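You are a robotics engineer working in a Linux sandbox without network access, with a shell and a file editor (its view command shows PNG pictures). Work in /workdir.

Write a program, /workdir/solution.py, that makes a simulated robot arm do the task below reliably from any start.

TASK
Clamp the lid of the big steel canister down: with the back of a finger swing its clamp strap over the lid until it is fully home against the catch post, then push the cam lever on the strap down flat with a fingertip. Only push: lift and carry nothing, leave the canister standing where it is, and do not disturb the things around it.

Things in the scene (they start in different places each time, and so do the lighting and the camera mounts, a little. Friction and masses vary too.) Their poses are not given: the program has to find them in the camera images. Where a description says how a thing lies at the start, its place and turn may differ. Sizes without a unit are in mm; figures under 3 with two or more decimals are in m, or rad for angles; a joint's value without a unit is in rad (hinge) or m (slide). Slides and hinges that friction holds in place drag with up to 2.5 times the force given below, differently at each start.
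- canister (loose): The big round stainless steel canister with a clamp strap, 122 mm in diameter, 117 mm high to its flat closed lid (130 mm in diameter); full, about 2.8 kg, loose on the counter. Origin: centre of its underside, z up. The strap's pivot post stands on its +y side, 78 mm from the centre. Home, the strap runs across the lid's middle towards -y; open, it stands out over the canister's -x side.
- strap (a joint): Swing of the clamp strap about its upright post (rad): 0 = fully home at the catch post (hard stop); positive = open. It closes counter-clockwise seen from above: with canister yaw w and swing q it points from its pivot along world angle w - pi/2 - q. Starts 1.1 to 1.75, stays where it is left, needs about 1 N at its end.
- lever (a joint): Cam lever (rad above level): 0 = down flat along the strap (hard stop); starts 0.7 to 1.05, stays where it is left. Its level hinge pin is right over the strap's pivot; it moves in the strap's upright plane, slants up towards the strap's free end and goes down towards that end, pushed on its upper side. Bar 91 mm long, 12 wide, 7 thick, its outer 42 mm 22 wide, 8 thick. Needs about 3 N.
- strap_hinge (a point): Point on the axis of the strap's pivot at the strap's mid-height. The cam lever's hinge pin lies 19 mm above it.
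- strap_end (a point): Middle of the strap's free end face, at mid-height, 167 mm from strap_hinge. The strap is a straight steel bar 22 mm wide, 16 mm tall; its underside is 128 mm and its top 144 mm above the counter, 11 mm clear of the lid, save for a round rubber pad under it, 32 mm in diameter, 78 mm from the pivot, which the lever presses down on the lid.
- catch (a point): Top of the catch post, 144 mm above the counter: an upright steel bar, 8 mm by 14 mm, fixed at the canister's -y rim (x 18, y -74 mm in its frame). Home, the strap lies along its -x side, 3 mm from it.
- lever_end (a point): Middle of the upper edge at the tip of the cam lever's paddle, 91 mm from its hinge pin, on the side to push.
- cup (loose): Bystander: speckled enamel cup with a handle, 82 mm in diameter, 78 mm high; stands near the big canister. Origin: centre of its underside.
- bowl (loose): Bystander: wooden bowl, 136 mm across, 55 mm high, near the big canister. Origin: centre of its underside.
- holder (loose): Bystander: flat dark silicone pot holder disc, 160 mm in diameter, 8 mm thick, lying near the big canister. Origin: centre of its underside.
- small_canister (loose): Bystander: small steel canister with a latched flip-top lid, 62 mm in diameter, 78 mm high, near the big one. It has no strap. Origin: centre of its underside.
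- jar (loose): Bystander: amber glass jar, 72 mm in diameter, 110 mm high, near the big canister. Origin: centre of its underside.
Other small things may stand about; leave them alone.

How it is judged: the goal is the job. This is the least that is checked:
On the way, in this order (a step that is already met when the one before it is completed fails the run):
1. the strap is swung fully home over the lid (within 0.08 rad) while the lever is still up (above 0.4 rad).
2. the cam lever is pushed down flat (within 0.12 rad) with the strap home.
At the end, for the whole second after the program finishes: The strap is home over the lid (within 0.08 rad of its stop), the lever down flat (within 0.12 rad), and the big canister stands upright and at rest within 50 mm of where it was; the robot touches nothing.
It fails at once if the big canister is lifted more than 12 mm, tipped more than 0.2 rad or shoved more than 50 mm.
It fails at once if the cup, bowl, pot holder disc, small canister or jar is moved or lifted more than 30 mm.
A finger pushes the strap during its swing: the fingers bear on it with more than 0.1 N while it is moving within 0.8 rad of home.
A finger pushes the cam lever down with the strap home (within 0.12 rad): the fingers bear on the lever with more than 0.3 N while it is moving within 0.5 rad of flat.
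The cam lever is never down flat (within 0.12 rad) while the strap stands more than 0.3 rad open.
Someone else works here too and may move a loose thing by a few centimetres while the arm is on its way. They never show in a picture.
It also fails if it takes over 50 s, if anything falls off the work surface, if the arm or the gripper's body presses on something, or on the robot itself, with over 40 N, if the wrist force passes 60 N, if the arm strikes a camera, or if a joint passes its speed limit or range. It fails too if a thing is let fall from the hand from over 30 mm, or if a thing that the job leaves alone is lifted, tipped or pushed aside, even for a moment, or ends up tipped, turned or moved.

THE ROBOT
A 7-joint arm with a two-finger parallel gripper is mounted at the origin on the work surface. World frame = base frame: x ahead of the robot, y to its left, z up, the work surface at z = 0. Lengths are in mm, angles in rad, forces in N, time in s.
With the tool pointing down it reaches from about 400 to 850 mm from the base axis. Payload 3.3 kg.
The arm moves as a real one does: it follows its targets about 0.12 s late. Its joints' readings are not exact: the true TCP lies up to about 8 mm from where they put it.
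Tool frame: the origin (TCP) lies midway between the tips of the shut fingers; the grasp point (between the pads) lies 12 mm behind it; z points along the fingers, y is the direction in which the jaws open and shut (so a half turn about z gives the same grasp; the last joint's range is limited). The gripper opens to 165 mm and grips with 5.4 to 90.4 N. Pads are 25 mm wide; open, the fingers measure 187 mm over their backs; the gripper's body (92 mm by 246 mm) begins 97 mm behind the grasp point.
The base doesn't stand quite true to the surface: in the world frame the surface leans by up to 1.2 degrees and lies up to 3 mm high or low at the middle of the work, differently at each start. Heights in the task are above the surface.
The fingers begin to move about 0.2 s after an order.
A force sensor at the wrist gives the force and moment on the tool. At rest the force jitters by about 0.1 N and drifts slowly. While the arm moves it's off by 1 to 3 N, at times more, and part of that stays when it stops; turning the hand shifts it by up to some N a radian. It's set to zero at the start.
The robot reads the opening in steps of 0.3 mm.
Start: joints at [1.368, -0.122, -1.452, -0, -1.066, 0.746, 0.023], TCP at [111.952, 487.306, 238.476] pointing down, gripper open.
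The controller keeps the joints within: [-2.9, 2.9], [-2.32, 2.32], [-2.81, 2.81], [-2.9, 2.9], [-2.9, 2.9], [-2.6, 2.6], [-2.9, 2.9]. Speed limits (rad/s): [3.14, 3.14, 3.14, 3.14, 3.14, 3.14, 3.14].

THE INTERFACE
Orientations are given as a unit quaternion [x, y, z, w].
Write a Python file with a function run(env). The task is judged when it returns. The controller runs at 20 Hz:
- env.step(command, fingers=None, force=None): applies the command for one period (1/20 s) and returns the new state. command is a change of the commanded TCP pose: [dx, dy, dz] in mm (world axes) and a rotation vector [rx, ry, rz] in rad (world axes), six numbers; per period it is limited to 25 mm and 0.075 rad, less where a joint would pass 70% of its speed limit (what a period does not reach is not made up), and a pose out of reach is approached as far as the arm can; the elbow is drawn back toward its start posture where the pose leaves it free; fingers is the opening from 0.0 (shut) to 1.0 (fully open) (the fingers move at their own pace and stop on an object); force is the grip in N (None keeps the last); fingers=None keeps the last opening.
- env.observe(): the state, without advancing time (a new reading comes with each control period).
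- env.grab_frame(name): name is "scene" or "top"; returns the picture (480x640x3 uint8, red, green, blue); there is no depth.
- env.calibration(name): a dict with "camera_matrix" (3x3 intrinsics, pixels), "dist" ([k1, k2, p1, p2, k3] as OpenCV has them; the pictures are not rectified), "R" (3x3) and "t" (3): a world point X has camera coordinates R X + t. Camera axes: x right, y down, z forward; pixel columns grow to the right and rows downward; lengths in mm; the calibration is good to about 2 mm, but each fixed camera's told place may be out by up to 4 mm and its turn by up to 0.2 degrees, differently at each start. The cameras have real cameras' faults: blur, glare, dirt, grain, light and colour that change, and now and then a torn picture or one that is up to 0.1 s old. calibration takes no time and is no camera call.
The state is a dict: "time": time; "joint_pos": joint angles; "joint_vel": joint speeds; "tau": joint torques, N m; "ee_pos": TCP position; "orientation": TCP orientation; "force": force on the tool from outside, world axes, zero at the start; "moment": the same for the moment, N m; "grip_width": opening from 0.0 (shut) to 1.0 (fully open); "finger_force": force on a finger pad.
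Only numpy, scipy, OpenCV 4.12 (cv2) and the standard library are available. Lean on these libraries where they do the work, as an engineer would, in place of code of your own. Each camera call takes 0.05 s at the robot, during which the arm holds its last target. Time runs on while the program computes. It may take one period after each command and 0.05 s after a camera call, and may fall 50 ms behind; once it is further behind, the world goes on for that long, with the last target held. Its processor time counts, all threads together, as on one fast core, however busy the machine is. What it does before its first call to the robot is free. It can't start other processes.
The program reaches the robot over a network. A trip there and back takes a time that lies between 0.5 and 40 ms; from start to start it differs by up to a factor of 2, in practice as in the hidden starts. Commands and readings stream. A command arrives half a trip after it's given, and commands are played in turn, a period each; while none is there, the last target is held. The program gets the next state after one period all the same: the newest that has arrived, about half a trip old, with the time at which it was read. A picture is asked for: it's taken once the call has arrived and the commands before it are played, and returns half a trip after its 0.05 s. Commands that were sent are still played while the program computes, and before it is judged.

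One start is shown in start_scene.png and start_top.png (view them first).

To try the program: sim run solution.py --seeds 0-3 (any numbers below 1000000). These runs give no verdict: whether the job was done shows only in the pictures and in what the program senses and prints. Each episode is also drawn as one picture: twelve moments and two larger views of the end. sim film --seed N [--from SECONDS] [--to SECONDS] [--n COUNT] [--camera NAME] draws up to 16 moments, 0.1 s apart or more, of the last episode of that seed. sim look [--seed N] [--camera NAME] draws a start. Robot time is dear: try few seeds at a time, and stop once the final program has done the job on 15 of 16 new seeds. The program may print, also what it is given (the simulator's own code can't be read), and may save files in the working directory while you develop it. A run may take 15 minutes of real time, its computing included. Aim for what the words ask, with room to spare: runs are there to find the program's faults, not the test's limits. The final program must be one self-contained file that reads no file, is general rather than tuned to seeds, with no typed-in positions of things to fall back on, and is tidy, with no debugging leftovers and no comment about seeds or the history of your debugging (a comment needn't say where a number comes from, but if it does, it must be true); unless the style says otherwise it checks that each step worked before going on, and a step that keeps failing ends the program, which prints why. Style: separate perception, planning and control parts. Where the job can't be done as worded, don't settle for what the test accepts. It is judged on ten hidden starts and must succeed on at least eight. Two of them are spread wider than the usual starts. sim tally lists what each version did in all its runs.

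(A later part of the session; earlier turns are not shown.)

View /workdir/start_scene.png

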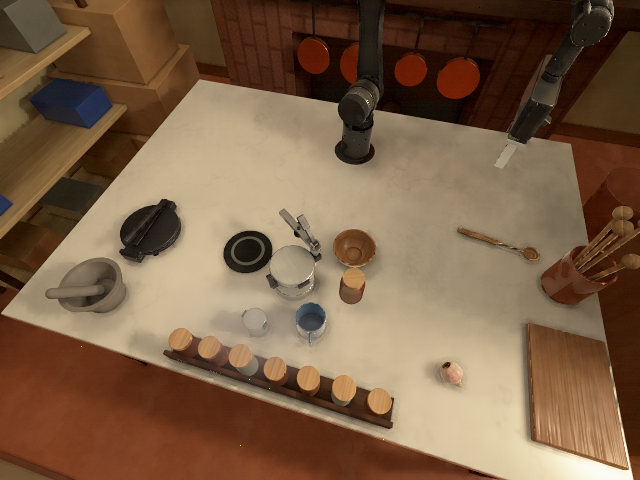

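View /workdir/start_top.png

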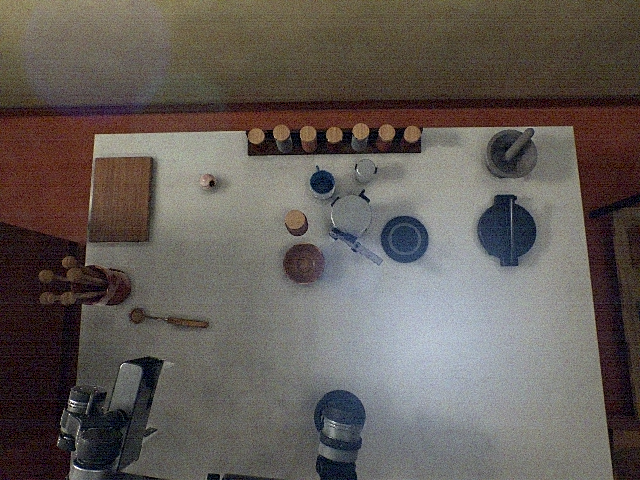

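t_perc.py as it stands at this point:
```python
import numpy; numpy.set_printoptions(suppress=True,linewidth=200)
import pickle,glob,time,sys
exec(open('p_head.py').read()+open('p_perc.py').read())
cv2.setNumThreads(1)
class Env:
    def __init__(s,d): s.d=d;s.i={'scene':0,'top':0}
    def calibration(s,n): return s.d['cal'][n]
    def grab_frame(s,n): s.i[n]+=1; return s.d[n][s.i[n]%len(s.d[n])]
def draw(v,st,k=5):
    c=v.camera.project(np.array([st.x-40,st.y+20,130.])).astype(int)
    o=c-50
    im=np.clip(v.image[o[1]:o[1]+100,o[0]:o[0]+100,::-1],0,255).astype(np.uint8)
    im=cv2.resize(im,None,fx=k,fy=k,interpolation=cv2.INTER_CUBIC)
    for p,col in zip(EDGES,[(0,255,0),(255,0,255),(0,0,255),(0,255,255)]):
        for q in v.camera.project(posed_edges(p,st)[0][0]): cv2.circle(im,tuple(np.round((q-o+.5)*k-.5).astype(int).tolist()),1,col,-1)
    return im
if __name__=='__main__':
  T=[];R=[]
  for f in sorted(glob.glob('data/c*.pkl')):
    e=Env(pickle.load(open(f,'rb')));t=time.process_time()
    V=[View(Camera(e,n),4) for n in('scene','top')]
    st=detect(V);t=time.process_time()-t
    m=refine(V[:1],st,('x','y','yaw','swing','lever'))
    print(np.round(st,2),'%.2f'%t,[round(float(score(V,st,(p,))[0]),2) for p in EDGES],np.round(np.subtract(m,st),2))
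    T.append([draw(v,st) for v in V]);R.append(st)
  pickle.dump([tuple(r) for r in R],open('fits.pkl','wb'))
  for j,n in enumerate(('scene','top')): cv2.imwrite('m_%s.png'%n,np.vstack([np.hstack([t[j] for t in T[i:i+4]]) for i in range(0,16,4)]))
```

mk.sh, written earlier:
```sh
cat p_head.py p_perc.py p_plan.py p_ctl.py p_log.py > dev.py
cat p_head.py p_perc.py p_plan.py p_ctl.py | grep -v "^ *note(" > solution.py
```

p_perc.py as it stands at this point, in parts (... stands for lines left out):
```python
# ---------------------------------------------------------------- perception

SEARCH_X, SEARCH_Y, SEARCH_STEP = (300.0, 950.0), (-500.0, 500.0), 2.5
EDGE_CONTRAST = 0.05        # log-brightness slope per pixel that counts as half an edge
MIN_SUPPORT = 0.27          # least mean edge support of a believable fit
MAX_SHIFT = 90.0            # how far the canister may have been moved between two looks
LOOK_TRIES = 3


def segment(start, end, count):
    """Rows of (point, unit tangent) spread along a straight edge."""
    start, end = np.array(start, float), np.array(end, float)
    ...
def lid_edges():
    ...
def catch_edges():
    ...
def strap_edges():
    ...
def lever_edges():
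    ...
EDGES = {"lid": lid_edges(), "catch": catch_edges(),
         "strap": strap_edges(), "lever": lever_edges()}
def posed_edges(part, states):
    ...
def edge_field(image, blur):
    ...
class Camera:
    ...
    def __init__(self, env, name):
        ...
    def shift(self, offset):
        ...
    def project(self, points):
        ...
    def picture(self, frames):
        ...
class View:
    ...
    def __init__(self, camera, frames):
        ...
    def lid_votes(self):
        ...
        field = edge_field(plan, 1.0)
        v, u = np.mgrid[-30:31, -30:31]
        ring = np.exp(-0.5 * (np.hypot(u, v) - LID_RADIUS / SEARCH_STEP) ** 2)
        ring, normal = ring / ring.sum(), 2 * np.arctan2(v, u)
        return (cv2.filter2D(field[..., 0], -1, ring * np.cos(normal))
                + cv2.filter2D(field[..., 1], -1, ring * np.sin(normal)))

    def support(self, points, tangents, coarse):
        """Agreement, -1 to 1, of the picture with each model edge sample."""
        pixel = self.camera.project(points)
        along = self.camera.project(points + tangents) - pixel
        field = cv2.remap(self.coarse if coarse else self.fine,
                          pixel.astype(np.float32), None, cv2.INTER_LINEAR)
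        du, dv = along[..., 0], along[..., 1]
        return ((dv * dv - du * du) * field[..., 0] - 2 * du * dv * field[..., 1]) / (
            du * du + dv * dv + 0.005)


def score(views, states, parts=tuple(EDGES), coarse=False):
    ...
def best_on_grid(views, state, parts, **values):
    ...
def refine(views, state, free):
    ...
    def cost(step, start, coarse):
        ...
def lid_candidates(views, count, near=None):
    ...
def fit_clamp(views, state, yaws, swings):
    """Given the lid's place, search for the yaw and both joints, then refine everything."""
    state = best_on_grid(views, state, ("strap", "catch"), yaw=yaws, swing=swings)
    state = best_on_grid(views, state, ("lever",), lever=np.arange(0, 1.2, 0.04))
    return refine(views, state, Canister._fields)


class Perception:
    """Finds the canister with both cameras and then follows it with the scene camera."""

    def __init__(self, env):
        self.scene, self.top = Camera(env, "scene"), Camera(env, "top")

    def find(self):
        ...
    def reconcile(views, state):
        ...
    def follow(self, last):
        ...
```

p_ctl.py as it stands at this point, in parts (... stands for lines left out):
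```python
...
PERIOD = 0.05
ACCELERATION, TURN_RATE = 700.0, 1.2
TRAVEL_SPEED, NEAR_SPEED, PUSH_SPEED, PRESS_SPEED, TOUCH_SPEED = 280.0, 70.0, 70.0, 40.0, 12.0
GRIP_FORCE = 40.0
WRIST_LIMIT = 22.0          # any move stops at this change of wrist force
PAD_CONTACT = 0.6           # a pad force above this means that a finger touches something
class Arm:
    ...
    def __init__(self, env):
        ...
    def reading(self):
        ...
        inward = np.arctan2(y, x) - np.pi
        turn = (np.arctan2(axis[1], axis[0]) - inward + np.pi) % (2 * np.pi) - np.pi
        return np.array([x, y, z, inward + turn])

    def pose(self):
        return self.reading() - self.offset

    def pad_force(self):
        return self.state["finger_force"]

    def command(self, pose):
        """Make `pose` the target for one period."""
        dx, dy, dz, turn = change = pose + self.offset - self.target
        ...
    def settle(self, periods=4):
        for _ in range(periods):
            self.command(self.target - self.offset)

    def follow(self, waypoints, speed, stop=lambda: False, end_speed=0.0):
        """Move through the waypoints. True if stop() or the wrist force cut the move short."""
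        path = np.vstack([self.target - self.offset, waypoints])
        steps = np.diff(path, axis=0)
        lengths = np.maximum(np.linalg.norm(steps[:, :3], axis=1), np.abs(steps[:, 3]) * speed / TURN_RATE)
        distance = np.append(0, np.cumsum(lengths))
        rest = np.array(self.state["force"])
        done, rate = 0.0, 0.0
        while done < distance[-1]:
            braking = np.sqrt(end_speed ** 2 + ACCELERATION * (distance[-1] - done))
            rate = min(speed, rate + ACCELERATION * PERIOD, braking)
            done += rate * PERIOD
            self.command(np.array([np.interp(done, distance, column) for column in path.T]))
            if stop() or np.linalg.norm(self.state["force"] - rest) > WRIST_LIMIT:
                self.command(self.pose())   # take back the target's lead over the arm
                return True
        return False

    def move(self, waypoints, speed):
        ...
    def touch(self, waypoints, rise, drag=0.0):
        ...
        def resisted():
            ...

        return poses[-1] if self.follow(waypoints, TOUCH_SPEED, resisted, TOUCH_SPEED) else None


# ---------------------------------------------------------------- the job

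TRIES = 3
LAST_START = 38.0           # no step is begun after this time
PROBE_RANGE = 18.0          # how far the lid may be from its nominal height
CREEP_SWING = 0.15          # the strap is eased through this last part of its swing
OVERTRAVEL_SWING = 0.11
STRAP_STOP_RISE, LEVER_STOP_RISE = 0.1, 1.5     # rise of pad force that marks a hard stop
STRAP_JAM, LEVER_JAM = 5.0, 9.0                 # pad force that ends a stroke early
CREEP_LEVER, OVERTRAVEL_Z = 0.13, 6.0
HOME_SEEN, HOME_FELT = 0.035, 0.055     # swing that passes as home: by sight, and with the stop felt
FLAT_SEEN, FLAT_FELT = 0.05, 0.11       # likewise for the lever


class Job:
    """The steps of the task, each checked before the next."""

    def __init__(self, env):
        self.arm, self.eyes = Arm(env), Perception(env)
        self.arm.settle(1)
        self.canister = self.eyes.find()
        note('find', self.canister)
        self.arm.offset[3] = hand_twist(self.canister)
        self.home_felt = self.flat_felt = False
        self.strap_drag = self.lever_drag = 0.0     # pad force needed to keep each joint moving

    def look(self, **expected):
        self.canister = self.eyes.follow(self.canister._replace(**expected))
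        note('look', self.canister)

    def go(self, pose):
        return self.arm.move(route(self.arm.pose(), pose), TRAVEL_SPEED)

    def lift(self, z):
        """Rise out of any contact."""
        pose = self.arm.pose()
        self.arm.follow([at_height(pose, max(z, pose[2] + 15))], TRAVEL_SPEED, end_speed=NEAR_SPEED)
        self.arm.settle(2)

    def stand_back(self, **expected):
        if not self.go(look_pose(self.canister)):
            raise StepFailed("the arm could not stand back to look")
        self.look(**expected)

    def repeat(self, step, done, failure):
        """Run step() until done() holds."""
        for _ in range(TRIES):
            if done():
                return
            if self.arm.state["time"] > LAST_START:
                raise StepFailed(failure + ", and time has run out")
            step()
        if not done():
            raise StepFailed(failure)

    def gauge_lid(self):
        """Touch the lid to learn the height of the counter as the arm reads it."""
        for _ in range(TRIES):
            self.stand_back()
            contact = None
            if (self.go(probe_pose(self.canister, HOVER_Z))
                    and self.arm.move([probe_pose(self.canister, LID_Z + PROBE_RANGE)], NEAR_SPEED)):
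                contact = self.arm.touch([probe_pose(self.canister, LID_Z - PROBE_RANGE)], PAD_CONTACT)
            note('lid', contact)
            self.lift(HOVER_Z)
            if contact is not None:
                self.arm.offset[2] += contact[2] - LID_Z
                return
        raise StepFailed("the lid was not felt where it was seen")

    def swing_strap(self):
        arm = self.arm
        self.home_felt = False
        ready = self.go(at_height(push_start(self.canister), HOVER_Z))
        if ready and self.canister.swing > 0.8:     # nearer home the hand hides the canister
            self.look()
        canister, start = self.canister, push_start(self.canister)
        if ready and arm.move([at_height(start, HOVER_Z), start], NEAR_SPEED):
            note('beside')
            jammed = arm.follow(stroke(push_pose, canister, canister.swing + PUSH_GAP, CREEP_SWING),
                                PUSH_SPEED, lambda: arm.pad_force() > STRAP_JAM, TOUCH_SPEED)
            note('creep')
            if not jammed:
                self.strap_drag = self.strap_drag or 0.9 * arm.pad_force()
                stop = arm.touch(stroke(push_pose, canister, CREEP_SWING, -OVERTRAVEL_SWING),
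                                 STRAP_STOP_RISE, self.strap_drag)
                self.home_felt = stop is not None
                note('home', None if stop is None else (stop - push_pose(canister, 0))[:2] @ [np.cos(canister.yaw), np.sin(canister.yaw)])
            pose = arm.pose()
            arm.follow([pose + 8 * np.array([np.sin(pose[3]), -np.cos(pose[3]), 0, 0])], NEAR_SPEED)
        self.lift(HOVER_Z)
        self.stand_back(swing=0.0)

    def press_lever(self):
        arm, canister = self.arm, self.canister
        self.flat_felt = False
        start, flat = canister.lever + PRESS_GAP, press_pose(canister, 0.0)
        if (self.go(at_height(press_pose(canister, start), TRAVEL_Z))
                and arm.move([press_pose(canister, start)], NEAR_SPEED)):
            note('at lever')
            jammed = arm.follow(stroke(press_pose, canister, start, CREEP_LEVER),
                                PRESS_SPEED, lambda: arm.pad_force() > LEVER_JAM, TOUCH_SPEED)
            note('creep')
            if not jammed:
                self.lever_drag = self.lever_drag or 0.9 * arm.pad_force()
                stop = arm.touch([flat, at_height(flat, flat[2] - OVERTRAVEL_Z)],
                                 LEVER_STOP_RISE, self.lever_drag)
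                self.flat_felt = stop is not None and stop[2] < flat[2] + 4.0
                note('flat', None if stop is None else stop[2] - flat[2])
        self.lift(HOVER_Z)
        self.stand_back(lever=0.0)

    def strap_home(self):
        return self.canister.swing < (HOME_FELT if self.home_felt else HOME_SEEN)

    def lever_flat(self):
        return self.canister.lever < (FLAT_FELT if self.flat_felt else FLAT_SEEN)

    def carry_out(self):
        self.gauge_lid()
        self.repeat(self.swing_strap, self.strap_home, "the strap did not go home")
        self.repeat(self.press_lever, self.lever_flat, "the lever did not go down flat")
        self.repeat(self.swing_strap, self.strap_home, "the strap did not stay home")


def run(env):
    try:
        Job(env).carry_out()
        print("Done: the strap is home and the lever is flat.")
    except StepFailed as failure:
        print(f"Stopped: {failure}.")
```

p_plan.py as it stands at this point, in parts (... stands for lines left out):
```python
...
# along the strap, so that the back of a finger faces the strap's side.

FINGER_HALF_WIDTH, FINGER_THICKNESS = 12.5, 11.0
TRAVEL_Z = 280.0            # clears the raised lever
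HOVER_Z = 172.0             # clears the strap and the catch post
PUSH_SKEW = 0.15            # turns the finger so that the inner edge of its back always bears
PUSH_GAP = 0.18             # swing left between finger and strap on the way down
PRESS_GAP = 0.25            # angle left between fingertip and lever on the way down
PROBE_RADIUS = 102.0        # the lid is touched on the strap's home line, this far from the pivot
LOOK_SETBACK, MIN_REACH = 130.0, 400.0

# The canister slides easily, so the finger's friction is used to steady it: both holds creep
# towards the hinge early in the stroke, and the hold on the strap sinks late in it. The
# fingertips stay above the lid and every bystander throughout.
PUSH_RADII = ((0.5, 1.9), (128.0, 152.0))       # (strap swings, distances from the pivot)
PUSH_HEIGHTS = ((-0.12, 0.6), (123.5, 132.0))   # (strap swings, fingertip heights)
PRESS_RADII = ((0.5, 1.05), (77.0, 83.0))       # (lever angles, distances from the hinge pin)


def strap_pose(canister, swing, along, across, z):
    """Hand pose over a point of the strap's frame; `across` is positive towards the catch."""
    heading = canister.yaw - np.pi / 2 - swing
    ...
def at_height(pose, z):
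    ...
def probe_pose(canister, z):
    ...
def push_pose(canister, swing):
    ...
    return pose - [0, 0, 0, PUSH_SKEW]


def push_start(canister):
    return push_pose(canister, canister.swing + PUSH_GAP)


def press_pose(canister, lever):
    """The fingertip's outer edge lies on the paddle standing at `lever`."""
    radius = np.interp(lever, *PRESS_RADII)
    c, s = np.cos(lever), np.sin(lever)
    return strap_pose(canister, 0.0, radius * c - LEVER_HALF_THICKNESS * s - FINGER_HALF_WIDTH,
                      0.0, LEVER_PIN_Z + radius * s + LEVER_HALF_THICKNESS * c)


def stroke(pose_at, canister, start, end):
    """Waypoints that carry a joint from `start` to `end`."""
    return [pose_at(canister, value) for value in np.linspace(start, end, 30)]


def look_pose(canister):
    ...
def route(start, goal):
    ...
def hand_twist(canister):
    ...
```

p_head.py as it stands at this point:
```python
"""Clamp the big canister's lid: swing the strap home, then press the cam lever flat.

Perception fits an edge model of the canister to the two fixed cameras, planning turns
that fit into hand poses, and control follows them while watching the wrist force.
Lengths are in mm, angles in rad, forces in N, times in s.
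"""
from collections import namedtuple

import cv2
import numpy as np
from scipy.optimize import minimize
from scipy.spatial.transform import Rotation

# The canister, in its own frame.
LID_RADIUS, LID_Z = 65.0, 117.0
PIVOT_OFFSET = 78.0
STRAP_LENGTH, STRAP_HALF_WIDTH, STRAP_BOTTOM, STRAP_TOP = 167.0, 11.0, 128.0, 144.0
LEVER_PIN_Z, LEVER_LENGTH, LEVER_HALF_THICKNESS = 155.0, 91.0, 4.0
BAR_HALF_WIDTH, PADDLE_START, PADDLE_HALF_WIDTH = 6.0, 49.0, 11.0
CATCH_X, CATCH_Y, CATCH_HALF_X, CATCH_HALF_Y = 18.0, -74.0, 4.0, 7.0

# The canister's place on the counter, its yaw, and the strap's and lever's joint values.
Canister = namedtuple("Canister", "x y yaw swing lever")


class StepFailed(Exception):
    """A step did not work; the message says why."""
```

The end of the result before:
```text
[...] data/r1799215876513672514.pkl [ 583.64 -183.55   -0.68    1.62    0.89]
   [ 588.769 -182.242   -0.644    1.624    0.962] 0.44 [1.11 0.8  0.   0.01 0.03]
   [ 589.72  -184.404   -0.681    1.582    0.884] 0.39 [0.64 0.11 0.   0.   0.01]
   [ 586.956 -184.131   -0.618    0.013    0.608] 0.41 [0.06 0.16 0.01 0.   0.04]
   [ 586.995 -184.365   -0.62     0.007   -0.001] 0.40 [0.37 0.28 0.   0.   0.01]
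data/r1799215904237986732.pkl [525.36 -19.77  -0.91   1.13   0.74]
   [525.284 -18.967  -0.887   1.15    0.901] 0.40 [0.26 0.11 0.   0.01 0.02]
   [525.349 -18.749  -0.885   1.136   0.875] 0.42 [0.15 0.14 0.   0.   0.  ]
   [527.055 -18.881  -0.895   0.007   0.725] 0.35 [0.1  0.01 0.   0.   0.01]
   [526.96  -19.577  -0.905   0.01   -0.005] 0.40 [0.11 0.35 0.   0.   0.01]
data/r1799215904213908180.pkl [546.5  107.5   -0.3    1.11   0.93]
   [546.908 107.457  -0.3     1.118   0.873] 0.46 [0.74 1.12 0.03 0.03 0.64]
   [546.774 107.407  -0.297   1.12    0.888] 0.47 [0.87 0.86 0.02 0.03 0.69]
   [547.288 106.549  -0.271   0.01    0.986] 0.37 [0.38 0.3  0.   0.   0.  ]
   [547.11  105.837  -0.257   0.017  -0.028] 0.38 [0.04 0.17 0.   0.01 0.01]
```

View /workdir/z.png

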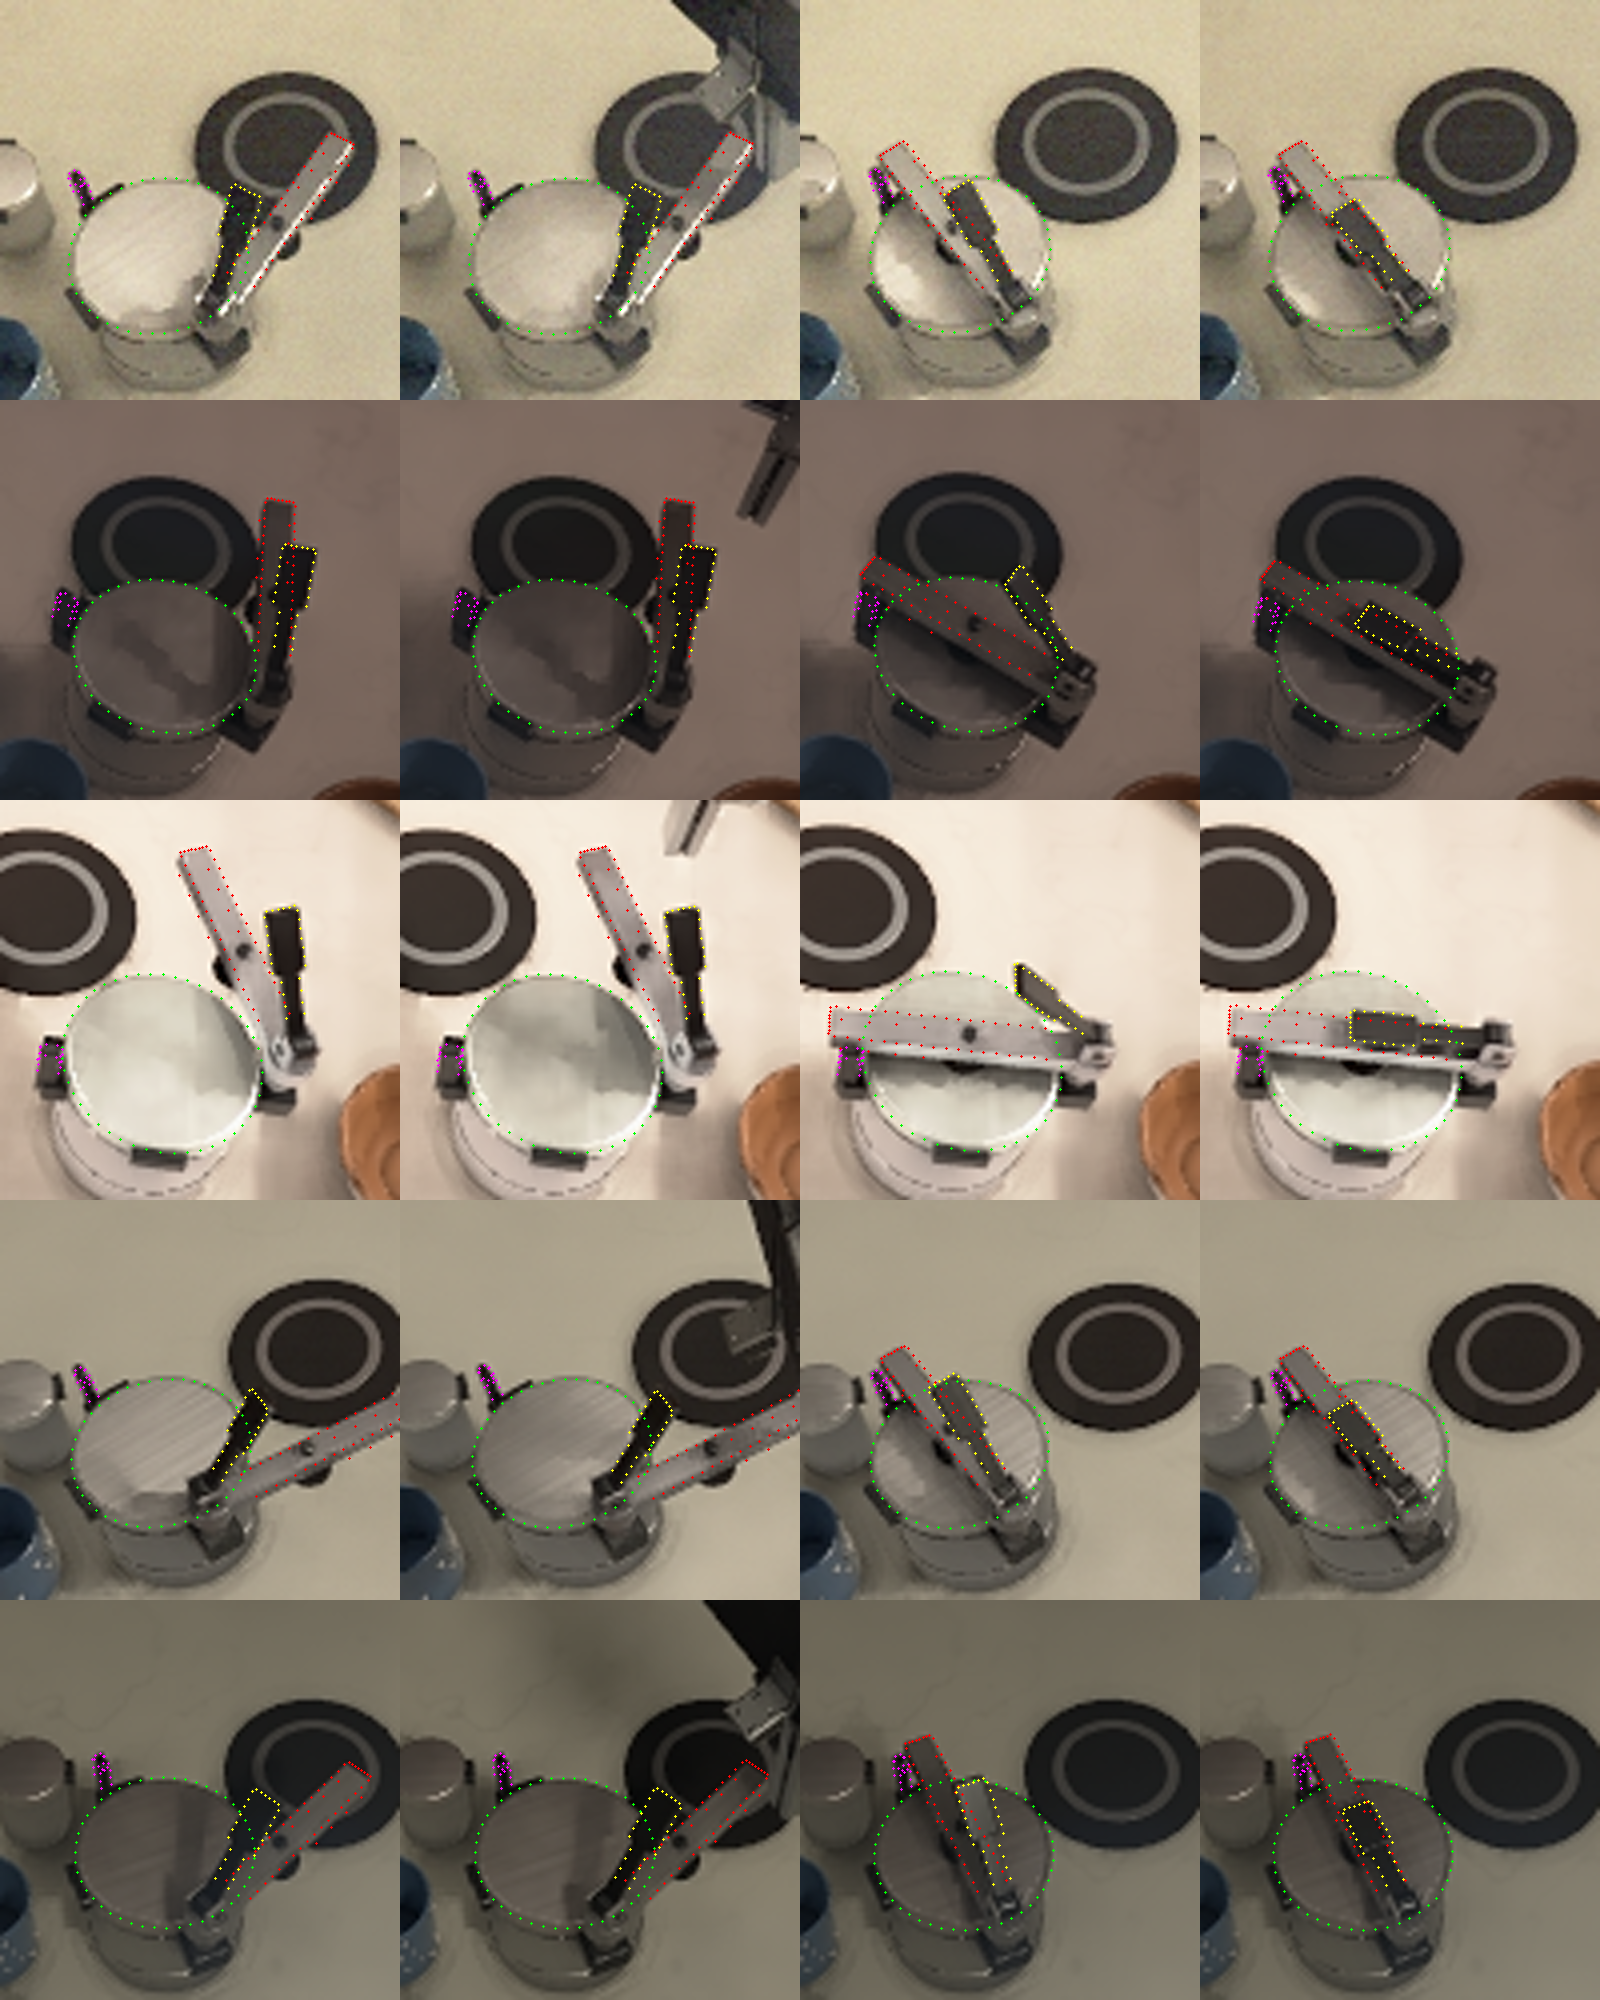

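```bash
cd /workdir; cat > margin.py <<'E'
import re,sys
import t_perc as T
from t_perc import *
class E2:
    def __init__(s,L): s.L=L;s.i=0
    def calibration(s,n): return s.L['cal'][n]
    def grab_frame(s,n): s.i+=1; return s.L['frames'][s.i-1][2]
Ls=[pickle.load(open(f,'rb')) for f in sorted(glob.glob('data/r*.pkl'))]
Ds=[pickle.load(open(f,'rb')) for f in sorted(glob.glob('data/c*.pkl'))]
for ec in (0.05,0.025,0.012):
  T.EDGE_CONTRAST=ec;R=[];S=[]
  for d in Ds:
    e=Env(d);V=[View(Camera(e,'scene'),3),View(Camera(e,'top'),5)]
    fits=[fit_clamp(V,Canister(x,y,0,0,0),np.arange(-np.pi,np.pi,.07),np.arange(.9,2,.05)) for x,y in lid_candidates(V,6)]
    s=score(V,fits);b=np.argmax(s);S.append((b,s[b],max(k for k,f in zip(s,fits) if np.hypot(f.x-fits[b].x,f.y-fits[b].y)>12)))
  S=np.array(S);print(ec,'find rank',S[:,0].max(),'true min',S[:,1].min(),'false max',S[:,2].max(),'margin',(S[:,1]-S[:,2]).min())
  for L in Ls:
    e=E2(L);P=Perception(e);c=P.find()
    for k,ex in enumerate([{},{},{'swing':0},{'lever':0}]):
        i=e.i;last=c._replace(**ex);c=P.follow(last);e.i=i;V=[View(P.scene,3)]
        T.MAX_SHIFT=130;C=lid_candidates(V,12,c[:2]);T.MAX_SHIFT=90;dist=np.linalg.norm(C-c[:2],axis=1)
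        fits=[fit_clamp(V,c._replace(x=x,y=y),c.yaw+np.arange(-.6,.61,.05),np.arange(0,2,.05)) for x,y in C[:6]]
        fs=max(k for k,f in zip(score(V,fits),fits) if np.hypot(f.x-c.x,f.y-c.y)>12)
        R.append((k,np.argmin(dist) if dist.min()<7 else 99,score(V,c)[0],fs,c.swing,c.lever))
  R=np.array(R)
  print(' rank',R[:,1].astype(int));print(' true min %.2f false max %.2f'%(R[:,2].min(),R[:,3].max()),np.sort(R[:,2]-R[:,3])[:5].round(2))
  print(' swing',R[R[:,0]>=2,4].round(3));print(' lever',R[R[:,0]==3,5].round(2))
E
OMP_NUM_THREADS=1 python3 margin.py
```

```text
0.05 find rank 0.0 true min 0.3335428961084581 false max 0.2413699113965746 margin 0.12567819612560907
 rank [1 1 2 2 1 1 2 2 1 1 2 2 0 0 0 0 0 0 0 0 0 1 1 1 0 0 3 3 0 0 0 1 0 0 0 0 1 1 2 1 1 0 1 0]
 true min 0.35 false max 0.37 [0.01 0.02 0.02 0.03 0.03]
 swing [ 0.009  0.014  0.017  0.018  0.021  0.029 -0.001 -0.002  0.012  0.015  0.021  0.015  0.044  0.051  0.025  0.026  0.013  0.007  0.01   0.017  0.007  0.01 ]
 lever [-0.03  0.   -0.01 -0.05  0.    0.01 -0.07 -0.05 -0.   -0.03 -0.  ]
0.025 find rank 0.0 true min 0.3783741128146002 false max 0.26424887454194057 margin 0.11937897406610626
 rank [1 2 2 2 1 2 2 3 1 1 2 2 0 0 0 0 1 0 0 1 1 0 1 1 0 0 3 3 0 0 0 1 0 0 1 0 1 1 2 1 1 0 0 0]
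 true min 0.39 false max 0.40 [0.02 0.03 0.04 0.04 0.05]
 swing [ 0.011  0.015  0.019  0.017  0.02   0.029 -0.    -0.002  0.024 -0.001  0.018  0.015  0.042  0.048  0.026  0.029  0.013  0.006  0.007  0.018  0.007  0.006]
 lever [-0.03  0.01 -0.02 -0.06  0.01  0.02 -0.08 -0.05 -0.01 -0.02  0.  ]
0.012 find rank 1.0 true min 0.4121179110179903 false max 0.3011824443225091 margin 0.11093546669548116
 rank [1 2 3 3 1 2 3 3 2 1 3 3 0 0 0 0 0 0 0 1 0 0 1 2 0 0 3 4 0 0 0 1 0 0 1 1 2 1 1 2 1 0 0 0]
 true min 0.43 false max 0.44 [0.03 0.03 0.03 0.04 0.04]
 swing [0.01  0.017 0.02  0.018 0.022 0.029 0.    0.006 0.03  0.035 0.019 0.017 0.044 0.048 0.025 0.03  0.014 0.007 0.007 0.018 0.01  0.008]
 lever [-0.02  0.01 -0.02 -0.05  0.    0.01 -0.08 -0.04 -0.02 -0.01  0.  ]
```

```bash
cd /workdir; python3 - <<'E'
s=open('p_perc.py').read()
s=s.replace("EDGE_CONTRAST = 0.05 ","EDGE_CONTRAST = 0.03 ")
s=s.replace('''    def support(self,''','''    def lid_darkness(self, state):
        """How far the lid's place falls short of steel's brightness: 0 for steel, 1 for black."""
        disc = np.vstack([EDGES["lid"][:, :3] * [k, k, 1] for k in (0.3, 0.55, 0.8)])
        around = EDGES["lid"][:, :3] * [4, 4, 0]
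        lid, counter = (
            np.percentile(cv2.remap(self.image, pixels[None].astype(np.float32), None, cv2.INTER_LINEAR)[0],
                          70, axis=0)
            for pixels in (self.camera.project(points + [state.x, state.y, 0]) for points in (disc, around)))
        return max(0.0, 1 - np.min(lid / (counter + 1)) / STEEL_BRIGHTNESS)

    def support(self,''')
s=s.replace("MAX_SHIFT = 90.0 ","STEEL_BRIGHTNESS = 0.75     # the lid's usual least brightness against the counter's\nMAX_SHIFT = 90.0 ")
a=s.index('class Perception')
s=s[:a]+'''def pick(views, fits):
    """The most believable fit, or None. Dark round things have strong edges but are no lid."""
    darkness = [np.mean([view.lid_darkness(fit) for view in views]) for fit in fits]
    belief = score(views, fits) - 0.3 * np.array(darkness)
    return fits[np.argmax(belief)] if belief.max() > MIN_BELIEF else None


class Perception:
    """Finds the canister with both cameras and then follows it with the scene camera."""

    def __init__(self, env):
        self.scene, self.top = Camera(env, "scene"), Camera(env, "top")

    def find(self):
        yaws, swings = np.arange(-np.pi, np.pi, 0.07), np.arange(0.8, 2.1, 0.05)
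        for _ in range(LOOK_TRIES):
            views = [View(self.scene, 3), View(self.top, 5)]
            fit = pick(views, [fit_clamp(views, Canister(x, y, 0, 0, 0), yaws, swings)
                               for x, y in lid_candidates(views, 6)])
            if fit is not None:
                return self.reconcile(views, fit)
        raise StepFailed("the canister was not found in the pictures")

    @staticmethod
    def reconcile(views, state):
        """Bring the two cameras into agreement, trusting the overhead one more for x and y."""
        places = np.array([refine([view], state, ("x", "y"))[:2] for view in views])
        agreed = np.average(places, axis=0, weights=(1, 2))
        for view, place in zip(views, places):
            view.camera.shift(np.append(place - agreed, 0))
        return refine(views, state._replace(x=agreed[0], y=agreed[1]), Canister._fields)

    def follow(self, last, **expected):
        """Measure the canister afresh, allowing for its having been moved since `last`.

        `expected` names the joint values that a push was meant to bring about.
        """
        guess = last._replace(**expected)
        yaws = last.yaw + np.arange(-0.6, 0.61, 0.05)
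        swings = np.arange(max(guess.swing - 0.2, 0), last.swing + 0.25, 0.05)
        for _ in range(LOOK_TRIES):
            views = [View(self.scene, 3)]
            places = [last[:2], *lid_candidates(views, 5, last[:2])]
            fit = pick(views, [refine(views, guess, Canister._fields)]
                       + [fit_clamp(views, last._replace(x=x, y=y), yaws, swings) for x, y in places])
            if fit is not None:
                return fit
        raise StepFailed("lost sight of the canister")


'''
s=s.replace("MIN_SUPPORT = 0.27          # least mean edge support of a believable fit","MIN_BELIEF = 0.28           # a fit that scores less is not trusted")
open('p_perc.py','w').write(s)
s=open('p_ctl.py').read()
s=s.replace("self.eyes.follow(self.canister._replace(**expected))","self.eyes.follow(self.canister, **expected)")
s=s.replace("start, flat = canister.lever + PRESS_GAP, press_pose","start, flat = press_start(canister), press_pose")
s=s.replace("CREEP_SWING = 0.15 ","CREEP_SWING = 0.12 ").replace("OVERTRAVEL_SWING = 0.11","OVERTRAVEL_SWING = 0.15").replace("0.035, 0.055     #","0.035, 0.075     #")
open('p_ctl.py','w').write(s)
s=open('p_plan.py').read()
s=s.replace('''def stroke(''','''def press_start(canister):
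    """Clear of any raised lever, since a single camera judges the lever's angle poorly."""
    return max(canister.lever, LEVER_HIGHEST) + PRESS_GAP


def stroke(''').replace("((-0.12, 0.6), (123.5, 132.0))","((-0.15, 0.6), (123.5, 132.0))").replace("PRESS_GAP = 0.25 ","PRESS_GAP = 0.22 ")
open('p_plan.py','w').write(s)
s=open('p_head.py').read()
s=s.replace("BAR_HALF","LEVER_HIGHEST = 1.05\nBAR_HALF",1)
open('p_head.py','w').write(s)
E
cat > margin.py <<'E'
import re,sys
import t_perc as T
from t_perc import *
class E2:
    def __init__(s,L): s.L=L;s.i=0
    def calibration(s,n): return s.L['cal'][n]
    def grab_frame(s,n): s.i+=1; return s.L['frames'][s.i-1][2]
op=T.pick;R=[]
def pick(V,fits):
    dk=np.array([np.mean([v.lid_darkness(f) for v in V]) for f in fits]);s=score(V,fits)-.3*dk;b=np.argmax(s)
    R.append((len(V),s[b],max([0]+[k for k,f in zip(s,fits) if np.hypot(f.x-fits[b].x,f.y-fits[b].y)>12]),dk[b]));return op(V,fits)
T.pick=pick;rng=np.random.default_rng(0);Er=[];tt=[]
for f in sorted(glob.glob('data/c*.pkl')):
    P=Perception(Env(pickle.load(open(f,'rb'))));t=time.process_time();c=P.find();t1=time.process_time();P.follow(c);tt.append((t1-t,time.process_time()-t1))
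for f in sorted(glob.glob('data/r*.pkl')):
    L=pickle.load(open(f,'rb'))
    if len(L['frames'])!=20: continue
    e=E2(L);P=Perception(e);c=P.find()
    for k,ex in enumerate([{},{},{'swing':0},{'lever':0}]):
        i=e.i;last=c;c=P.follow(last,**ex)
        for j in range(3):
            a=rng.uniform(0,7);e.i=i
            d=P.follow(last._replace(x=last.x+45*np.cos(a),y=last.y+45*np.sin(a),yaw=last.yaw+rng.uniform(-.3,.3)),**ex);Er.append(np.abs(np.subtract(d,c)))
R=np.array(R);print('time',np.max(tt,0),'err',np.max(Er,0),len(Er))
for n in(2,1):
    r=R[R[:,0]==n];print(n,'true min %.2f false max %.2f dark max %.2f'%(r[:,1].min(),r[:,2].max(),r[:,3].max()),np.sort(r[:,1]-r[:,2])[:8].round(2))
E
OMP_NUM_THREADS=1 python3 margin.py
```

```text
time [0.76893307 0.333292  ] err [1.66333357 2.55145833 0.0359253  0.02995799 0.75744041] 132
2 true min 0.37 false max 0.25 dark max 0.08 [0.12 0.13 0.15 0.16 0.17 0.17 0.19 0.19]
1 true min 0.32 false max 0.37 dark max 0.32 [0.03 0.04 0.04 0.04 0.04 0.04 0.04 0.04]
```

```bash
cd /workdir; python3 - <<'E'
s=open('margin.py').read()
s=s.replace("    R.append((len(V)","""    far=[j for j,f in enumerate(fits) if np.hypot(f.x-fits[b].x,f.y-fits[b].y)>12]
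    if far:
        j=max(far,key=lambda j:s[j])
        if (s[b]-s[j]<.07 or dk[b]>.15) and round(fits[b].x/3) not in seen: seen.add(round(fits[b].x/3));print(np.round(fits[b],2),np.round(fits[j],2),s[[b,j]].round(2),dk[[b,j]].round(2));IM.append(np.vstack([draw(V[0],fits[b],3),draw(V[0],fits[j],3)]))
    R.append((len(V)""").replace("op=T.pick;","op=T.pick;seen=set();IM=[];")+"\nif IM: cv2.imwrite('z.png',np.hstack(IM[:6]))\n"
open('margin.py','w').write(s)
E
OMP_NUM_THREADS=1 python3 margin.py
```

View /workdir/z.png

```text
[603.71  27.81  -0.19   0.01   0.89] [674.85  53.9    0.26   0.49  -0.14] [0.36 0.31] [0.09 0.  ]
[598.98  28.65  -0.42   0.02   0.9 ] [679.62  49.02   0.16   0.57   0.58] [0.35 0.31] [0.09 0.  ]
[609.74 -37.59   0.02   0.02   0.98] [647.34 -27.51   0.52   0.53   0.99] [0.42 0.37] [0.04 0.  ]
[653.49  65.7    0.71  -0.     0.9 ] [682.12  66.48   0.93   0.27   1.17] [0.37 0.27] [0.15 0.08]
[476.1  202.41  -0.37   1.14   0.55] [528.67 202.49  -0.2    1.39   1.12] [0.43 0.22] [0.19 0.14]
[546.67 105.81  -0.28   0.     1.  ] [588.84 106.1    0.25   0.55   0.98] [0.34 0.3 ] [0.21 0.13]
[525.03 -19.3   -0.89   1.14   0.89] [567.62 -15.8   -0.8    0.94  -0.01] [0.38 0.17] [0.19 0.18]
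[526.58 -19.26  -0.89   0.01   0.69] [617.17 -39.71  -0.72   0.02  -0.1 ] [0.33 0.22] [0.17 0.  ]
time [0.73247049 0.33215263] err [1.66333357 2.55145833 0.0359253  0.02995799 0.75744041] 132
2 true min 0.37 false max 0.25 dark max 0.08 [0.12 0.13 0.15 0.16 0.17 0.17 0.19 0.19]
1 true min 0.32 false max 0.37 dark max 0.32 [0.03 0.04 0.04 0.04 0.04 0.04 0.04 0.04]
```

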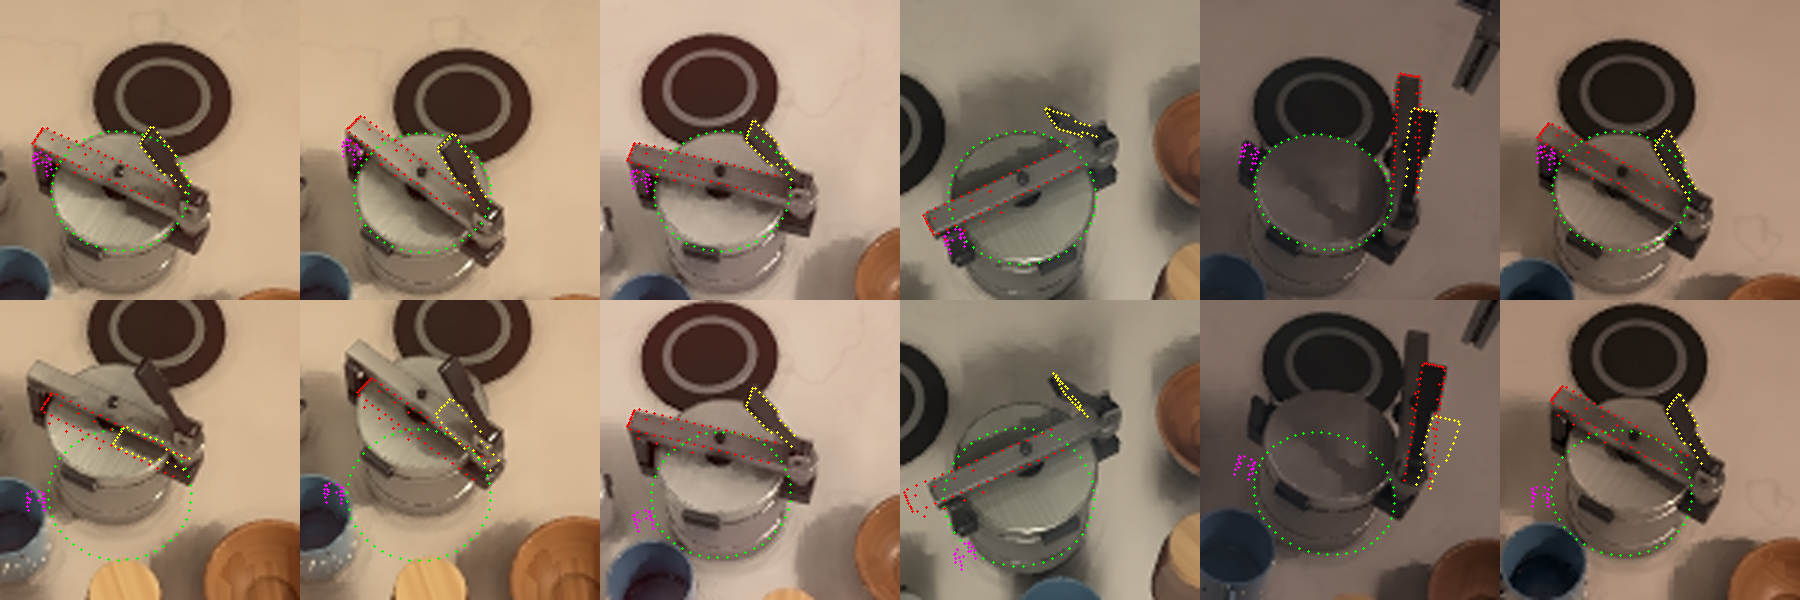

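```bash
cd /workdir; python3 - <<'E'
s=open('p_perc.py').read()
a=s.index('    def lid_darkness');b=s.index('    def support(')
s=s[:a]+'''    def colour(self, points, percentile):
        pixels = self.camera.project(points)[None].astype(np.float32)
        return np.percentile(cv2.remap(self.image, pixels, None, cv2.INTER_LINEAR)[0], percentile, axis=0)

    def shade_penalty(self, state):
        """Marks down a fit whose lid is not bright steel or whose catch post is not dark."""
        rim, centre = EDGES["lid"][:, :3], np.array([state.x, state.y, 0])
        counter = self.colour(centre + rim * [4, 4, 0], 70) + 1
        lid = self.colour(centre + np.vstack([rim * [k, k, 1] for k in (0.3, 0.55, 0.8)]), 70) / counter
        catch = self.colour(posed_edges("catch", state)[0][0], 30) / counter
        return (np.interp(lid.min(), (0.2, 0.6), (0.2, 0.0))
                + np.interp(catch.mean(), (0.55, 0.9), (0.0, 0.1)))

'''+s[b:]
a=s.index('def pick(');b=s.index('class Perception')
s=s[:a]+'''def pick(views, fits, last=None):
    """The most believable fit, or None. A fit near `last` is slightly preferred."""
    belief = score(views, fits) - [np.mean([view.shade_penalty(fit) for view in views]) for fit in fits]
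    ranking = belief.copy()
    if last is not None:
        ranking -= np.interp([np.hypot(fit.x - last.x, fit.y - last.y) for fit in fits], (10, 30), (0, 0.03))
    best = np.argmax(ranking)
    return fits[best] if belief[best] > MIN_BELIEF else None


'''+s[b:]
s=s.replace('''            fit = pick(views, [refine(views, guess, Canister._fields)]
                       + [fit_clamp(views, last._replace(x=x, y=y), yaws, swings) for x, y in places])
''','''            fits = [fit_clamp(views, last._replace(x=x, y=y), yaws, swings) for x, y in places]
            fit = pick(views, fits + [refine(views, guess, Canister._fields)], last)
''')
s=s.replace("STEEL_BRIGHTNESS = 0.75     # the lid's usual least brightness against the counter's\n","").replace("MIN_BELIEF = 0.28","MIN_BELIEF = 0.26")
open('p_perc.py','w').write(s)
s=open('margin.py').read()
s=s.replace("lid_darkness","shade_penalty").replace("-.3*dk","-dk").replace("def pick(V,fits)","def pick(V,fits,last=None)").replace("op(V,fits)","op(V,fits,last)")
open('margin.py','w').write(s)
E
OMP_NUM_THREADS=1 python3 margin.py
```

```text
[604.21  27.92  -0.2    0.01   0.89] [675.63  55.95   0.23   0.48  -0.03] [0.38 0.32] [0. 0.]
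[599.21  28.69  -0.42   0.02   0.9 ] [641.71  16.7   -0.19   0.27  -0.17] [0.38 0.32] [0.   0.01]
[478.49 201.11  -0.35   0.04   0.71] [535.08 205.71  -0.07   0.32   0.26] [0.38 0.34] [0.03 0.  ]
[546.67 105.81  -0.28   0.     1.  ] [588.84 106.1    0.25   0.55   0.98] [0.4  0.34] [0. 0.]
time [0.75092561 0.30131996] err [1.66333357 2.55145833 0.0359253  0.02995799 0.75744041] 132
2 true min 0.37 false max 0.25 dark max 0.02 [0.17 0.18 0.18 0.19 0.2  0.2  0.21 0.22]
1 true min 0.37 false max 0.36 dark max 0.04 [0.03 0.03 0.03 0.04 0.04 0.04 0.05 0.06]
```

```bash
cd /workdir; python3 - <<'E'
s=open('p_ctl.py').read()
a=s.index('class Job:')
s=s[:a]+'''class Job:
    """The steps of the task, each checked before the next."""

    def __init__(self, env):
        self.arm, self.eyes = Arm(env), Perception(env)
        self.arm.settle(1)
        self.canister = self.eyes.find()
        note('find', self.canister)
        self.arm.offset[3] = hand_twist(self.canister)
        self.gauged = self.home_felt = self.flat_felt = False
        self.strap_drag = self.lever_drag = 0.0     # pad force needed to keep each joint moving

    def look(self, **expected):
        self.canister = self.eyes.follow(self.canister, **expected)
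        note('look', self.canister)

    def go(self, pose):
        return self.arm.move(route(self.arm.goal(), pose), TRAVEL_SPEED)

    def rise(self):
        self.arm.follow([at_height(self.arm.goal(), TRAVEL_Z)], TRAVEL_SPEED, end_speed=NEAR_SPEED)

    def stand_back(self, **expected):
        self.rise()
        if not self.go(look_pose(self.canister)):
            raise StepFailed("the arm could not stand back to look")
        self.look(**expected)

    def gauge_lid(self):
        """Touch the lid to learn the height of the counter as the arm reads it."""
        arm = self.arm
        self.stand_back()
        if (self.go(probe_pose(self.canister, HOVER_Z))
                and arm.move([probe_pose(self.canister, LID_Z + PROBE_RANGE)], NEAR_SPEED)):
            contact = arm.touch([probe_pose(self.canister, LID_Z - PROBE_RANGE)], PAD_CONTACT)
            note('lid', contact)
            if contact is not None:
                arm.offset[2] += contact[2] - LID_Z
                self.gauged = True
        self.rise()

    def get_beside_strap(self):
        """Lower the finger on the strap's open side, after a last look from just above."""
        for _ in range(TRIES):
            planned = push_start(self.canister)
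            if not self.go(at_height(planned, HOVER_Z)):
                return False
            if self.canister.swing > IN_VIEW_SWING:
                self.look()
            start = push_start(self.canister)
            if np.linalg.norm(start - planned) < 25.0:
                return self.arm.move([at_height(start, HOVER_Z), start], NEAR_SPEED)
        return False

    def swing_strap(self):
        """Sweep the strap round with the back of a finger and ease it on to its stop."""
        arm = self.arm
        self.home_felt = False
        if self.get_beside_strap():
            note('beside')
            canister = self.canister
            jammed = arm.follow(stroke(push_pose, canister, canister.swing + PUSH_GAP, CREEP_SWING),
                                PUSH_SPEED, lambda: arm.pad_force() > STRAP_JAM, TOUCH_SPEED)
            note('creep')
            if not jammed:
                self.strap_drag = self.strap_drag or 0.9 * arm.pad_force()
                stop = arm.touch(stroke(push_pose, canister, CREEP_SWING, -OVERTRAVEL_SWING),
                                 STRAP_STOP_RISE, self.strap_drag)
                note('home', None if stop is None else (stop - push_pose(canister, 0))[:2] @ [np.cos(canister.yaw), np.sin(canister.yaw)])
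                if stop is not None:
                    self.home_felt, self.canister = True, canister._replace(swing=0.0)
            arm.follow([push_release(arm.goal())], NEAR_SPEED)
        self.stand_back(swing=0.0)

    def press_lever(self):
        """Carry the lever down its arc with the fingertips and ease it on to its stop."""
        arm, canister = self.arm, self.canister
        self.flat_felt = False
        start, flat = press_start(canister), press_pose(canister, 0.0)
        if (self.go(at_height(press_pose(canister, start), TRAVEL_Z))
                and arm.move([press_pose(canister, start)], NEAR_SPEED)):
            note('at lever')
            jammed = arm.follow(stroke(press_pose, canister, start, CREEP_LEVER),
                                PRESS_SPEED, lambda: arm.pad_force() > LEVER_JAM, TOUCH_SPEED)
            note('creep')
            if not jammed:
                self.lever_drag = self.lever_drag or 0.9 * arm.pad_force()
                stop = arm.touch([flat, at_height(flat, flat[2] - OVERTRAVEL_Z)],
                                 LEVER_STOP_RISE, self.lever_drag)
                self.flat_felt = stop is not None and abs(stop[2] - flat[2]) < FLAT_HEIGHT
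                note('flat', None if stop is None else stop[2] - flat[2])
        self.stand_back(lever=0.0)

    def next_step(self):
        """The first step that has not yet worked and what its failure means, or None."""
        if not self.gauged:
            return self.gauge_lid, "the lid was not felt where it was seen"
        if self.canister.swing > (HOME_FELT if self.home_felt else HOME_SEEN):
            return self.swing_strap, "the strap is not home"
        if self.canister.lever > (FLAT_FELT if self.flat_felt else FLAT_SEEN):
            return self.press_lever, "the lever is not down flat"
        return None

    def carry_out(self):
        tries = Counter()
        for step, failure in iter(self.next_step, None):
            if tries[step] == TRIES:
                raise StepFailed(f"{failure} after {TRIES} tries")
            if self.arm.state["time"] > LAST_START:
                raise StepFailed(f"{failure} and time has run out")
            tries[step] += 1
            step()


def run(env):
    try:
        job = Job(env)
        job.carry_out()
    except StepFailed as failure:
        print(f"Stopped: {failure}.")
    else:
        print(f"Done: strap seen at {job.canister.swing:.2f} rad (stop felt: {job.home_felt}), "
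              f"lever at {job.canister.lever:.2f} rad (stop felt: {job.flat_felt}).")
'''
s=s.replace('''    def pad_force(''','''    def goal(self):
        """The pose last commanded."""
        return self.target - self.offset

    def pad_force(''').replace("self.command(self.target - self.offset)","self.command(self.goal())").replace("np.vstack([self.target - self.offset,","np.vstack([self.goal(),")
s=s.replace("LAST_START = 38.0 ","LAST_START = 39.0 ").replace("CREEP_SWING = 0.12 ","IN_VIEW_SWING = 0.8         # nearer home, a hand beside the strap hides the canister\nCREEP_SWING = 0.12 ")
s=s.replace("HOME_SEEN, HOME","FLAT_HEIGHT = 4.0           # the lever's stop must be felt this near to its expected height\nHOME_SEEN, HOME")
s=s.replace("FLAT_SEEN, FLAT_FELT = 0.05, 0.11 ","FLAT_SEEN, FLAT_FELT = 0.05, 0.12 ")
open('p_ctl.py','w').write(s)
s=open('p_plan.py').read()
s=s.replace('''def press_pose(''','''def push_release(pose):
    """A little way back from the strap, so that the finger rises without rubbing it."""
    return pose + 8.0 * np.array([np.sin(pose[3]), -np.cos(pose[3]), 0, 0])


def press_pose(''')
open('p_plan.py','w').write(s)
s=open('p_head.py').read()
s=s.replace("import namedtuple","import Counter, namedtuple")
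open('p_head.py','w').write(s)
E
sh mk.sh
cat > inj_a.py <<'E'

_stroke=stroke; _n={'push':0}
def stroke(f,c,a,b):
    if f is push_pose:
        _n['push']+=1
        if _n['push']==1: b=0.2
        if _n['push']==2: a,b=0.2,0.19
    return _stroke(f,c,a,b)
E
cat > inj_b.py <<'E'

_look=Job.look; _n={'k':0}
def look(self,**e):
    _look(self,**e); _n['k']+=1
    if _n['k'] in (1,3): c=self.canister; self.canister=c._replace(x=c.x-30,y=c.y+18)
Job.look=look
E
cat > inj_c.py <<'E'

def _run(env):
    arm=Arm(env); arm.settle(8); arm.offset[3]=0
    for r,z in ((380,132),(330,132),(290,132)):
        p=np.array([r*np.cos(.9),r*np.sin(.9),z,.9-np.pi+.6])
        ok=arm.move([p],150); print(r,ok,arm.pose()-p,arm.state['joint_pos'],arm.state['orientation'],arm.state['force'])
E
for k in a b c; do cat dev.py inj_$k.py > dev_$k.py; done
sim run dev_a.py --seeds 20 | tee out_a.txt; sim run dev_b.py --seeds 21 | tee out_b.txt;  sim run dev_c.py --seeds 21
```

```text
seed 20: ran (34.92 s, 1.03 s of it while the program computed)
  peaks (forces smoothed over 0.04 s; joint_speed as a share of its limit): {'wrist_N': 8.04, 'joint_speed': 0.42}
  printed:
    0.83 find [582.7  -73.98   0.18   1.29   0.86]
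    4.87 look [582.88 -74.03   0.18   1.29   0.87]
    8.47 lid [587.28 -97.01 124.46  -1.39]
    12.16 look [582.72 -74.15   0.18   1.29   0.88]
    13.01 beside
    15.56 creep
    15.71 home None
    18.18 look [583.27 -74.43   0.17   0.26   0.92]
    20.68 beside
    21.32 creep
    23.18 home 4.883729148774867
    25.72 look [583.7  -74.55   0.18   0.03   0.9 ]
    27.77 at lever
    30.07 creep
    31.37 flat -0.7665751039837403
    33.62 look [582.96 -75.22   0.21   0.05  -0.05]
    Done: strap seen at 0.05 rad (stop felt: True), lever at -0.05 rad (stop felt: True).
    data/r1799216440552093106.pkl
seed 20 drawn, picture: /workdir/pics/film_28_20.png
1 run
seed 21: ran (40.0 s, 1.74 s of it while the program computed)
  peaks (forces smoothed over 0.04 s; joint_speed as a share of its limit): {'wrist_N': 9.6, 'joint_speed': 0.47}
  printed:
    1.03 find [536.57  71.65  -0.64   1.56   0.86]
    4.61 look [537.46  71.6   -0.61   1.58   0.91]
    8.26 lid [495.57  70.23 123.1   -2.19]
    12.15 look [535.9   70.39  -0.61   1.58   0.85]
    14.02 look [536.15  70.83  -0.61   1.59   0.87]
    15.92 look [536.06  70.3   -0.61   1.58   0.84]
    19.31 look [537.32  71.53  -0.61   1.58   0.91]
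    22.33 look [536.21  70.69  -0.61   1.59   0.86]
    23.23 beside
    26.53 creep
    28.03 home 2.502066286254113
    30.43 look [535.89  67.83  -0.63   0.02   0.87]
    32.73 at lever
    35.02 creep
    36.38 flat -0.9459475835853937
    38.70 look [535.04  68.2   -0.61   0.02  -0.05]
    Done: strap seen at 0.02 rad (stop felt: True), lever at -0.05 rad (stop felt: True).
    data/r1799216517549831585.pkl
seed 21 drawn, picture: /workdir/pics/film_29_21.png
1 run
seed 21: ran (5.25 s)
  peaks (forces smoothed over 0.04 s; joint_speed as a share of its limit): {'wrist_N': 1.61, 'joint_speed': 0.13}
  printed:
    380 True [ 2.2  -0.58  2.7  -0.01] [ 0.93 -0.43 -1.88 -0.   -1.14  0.55 -0.57] [-0.68  0.73 -0.   -0.  ] [ 0.45  0.06 -0.06]
    330 True [ 1.82  0.48  2.75 -0.  ] [ 0.93 -0.56 -1.96 -0.   -1.21  0.53 -0.57] [-0.68  0.73 -0.    0.  ] [0.26 0.05 0.09]
    290 True [ 1.99  0.33  2.7  -0.  ] [ 0.94 -0.68 -2.02 -0.   -1.27  0.53 -0.56] [-0.68  0.73  0.    0.  ] [0.02 0.22 0.02]
    data/r1799216528749682420.pkl
seed 21 drawn, picture: /workdir/pics/film_30_21.png
1 run
```

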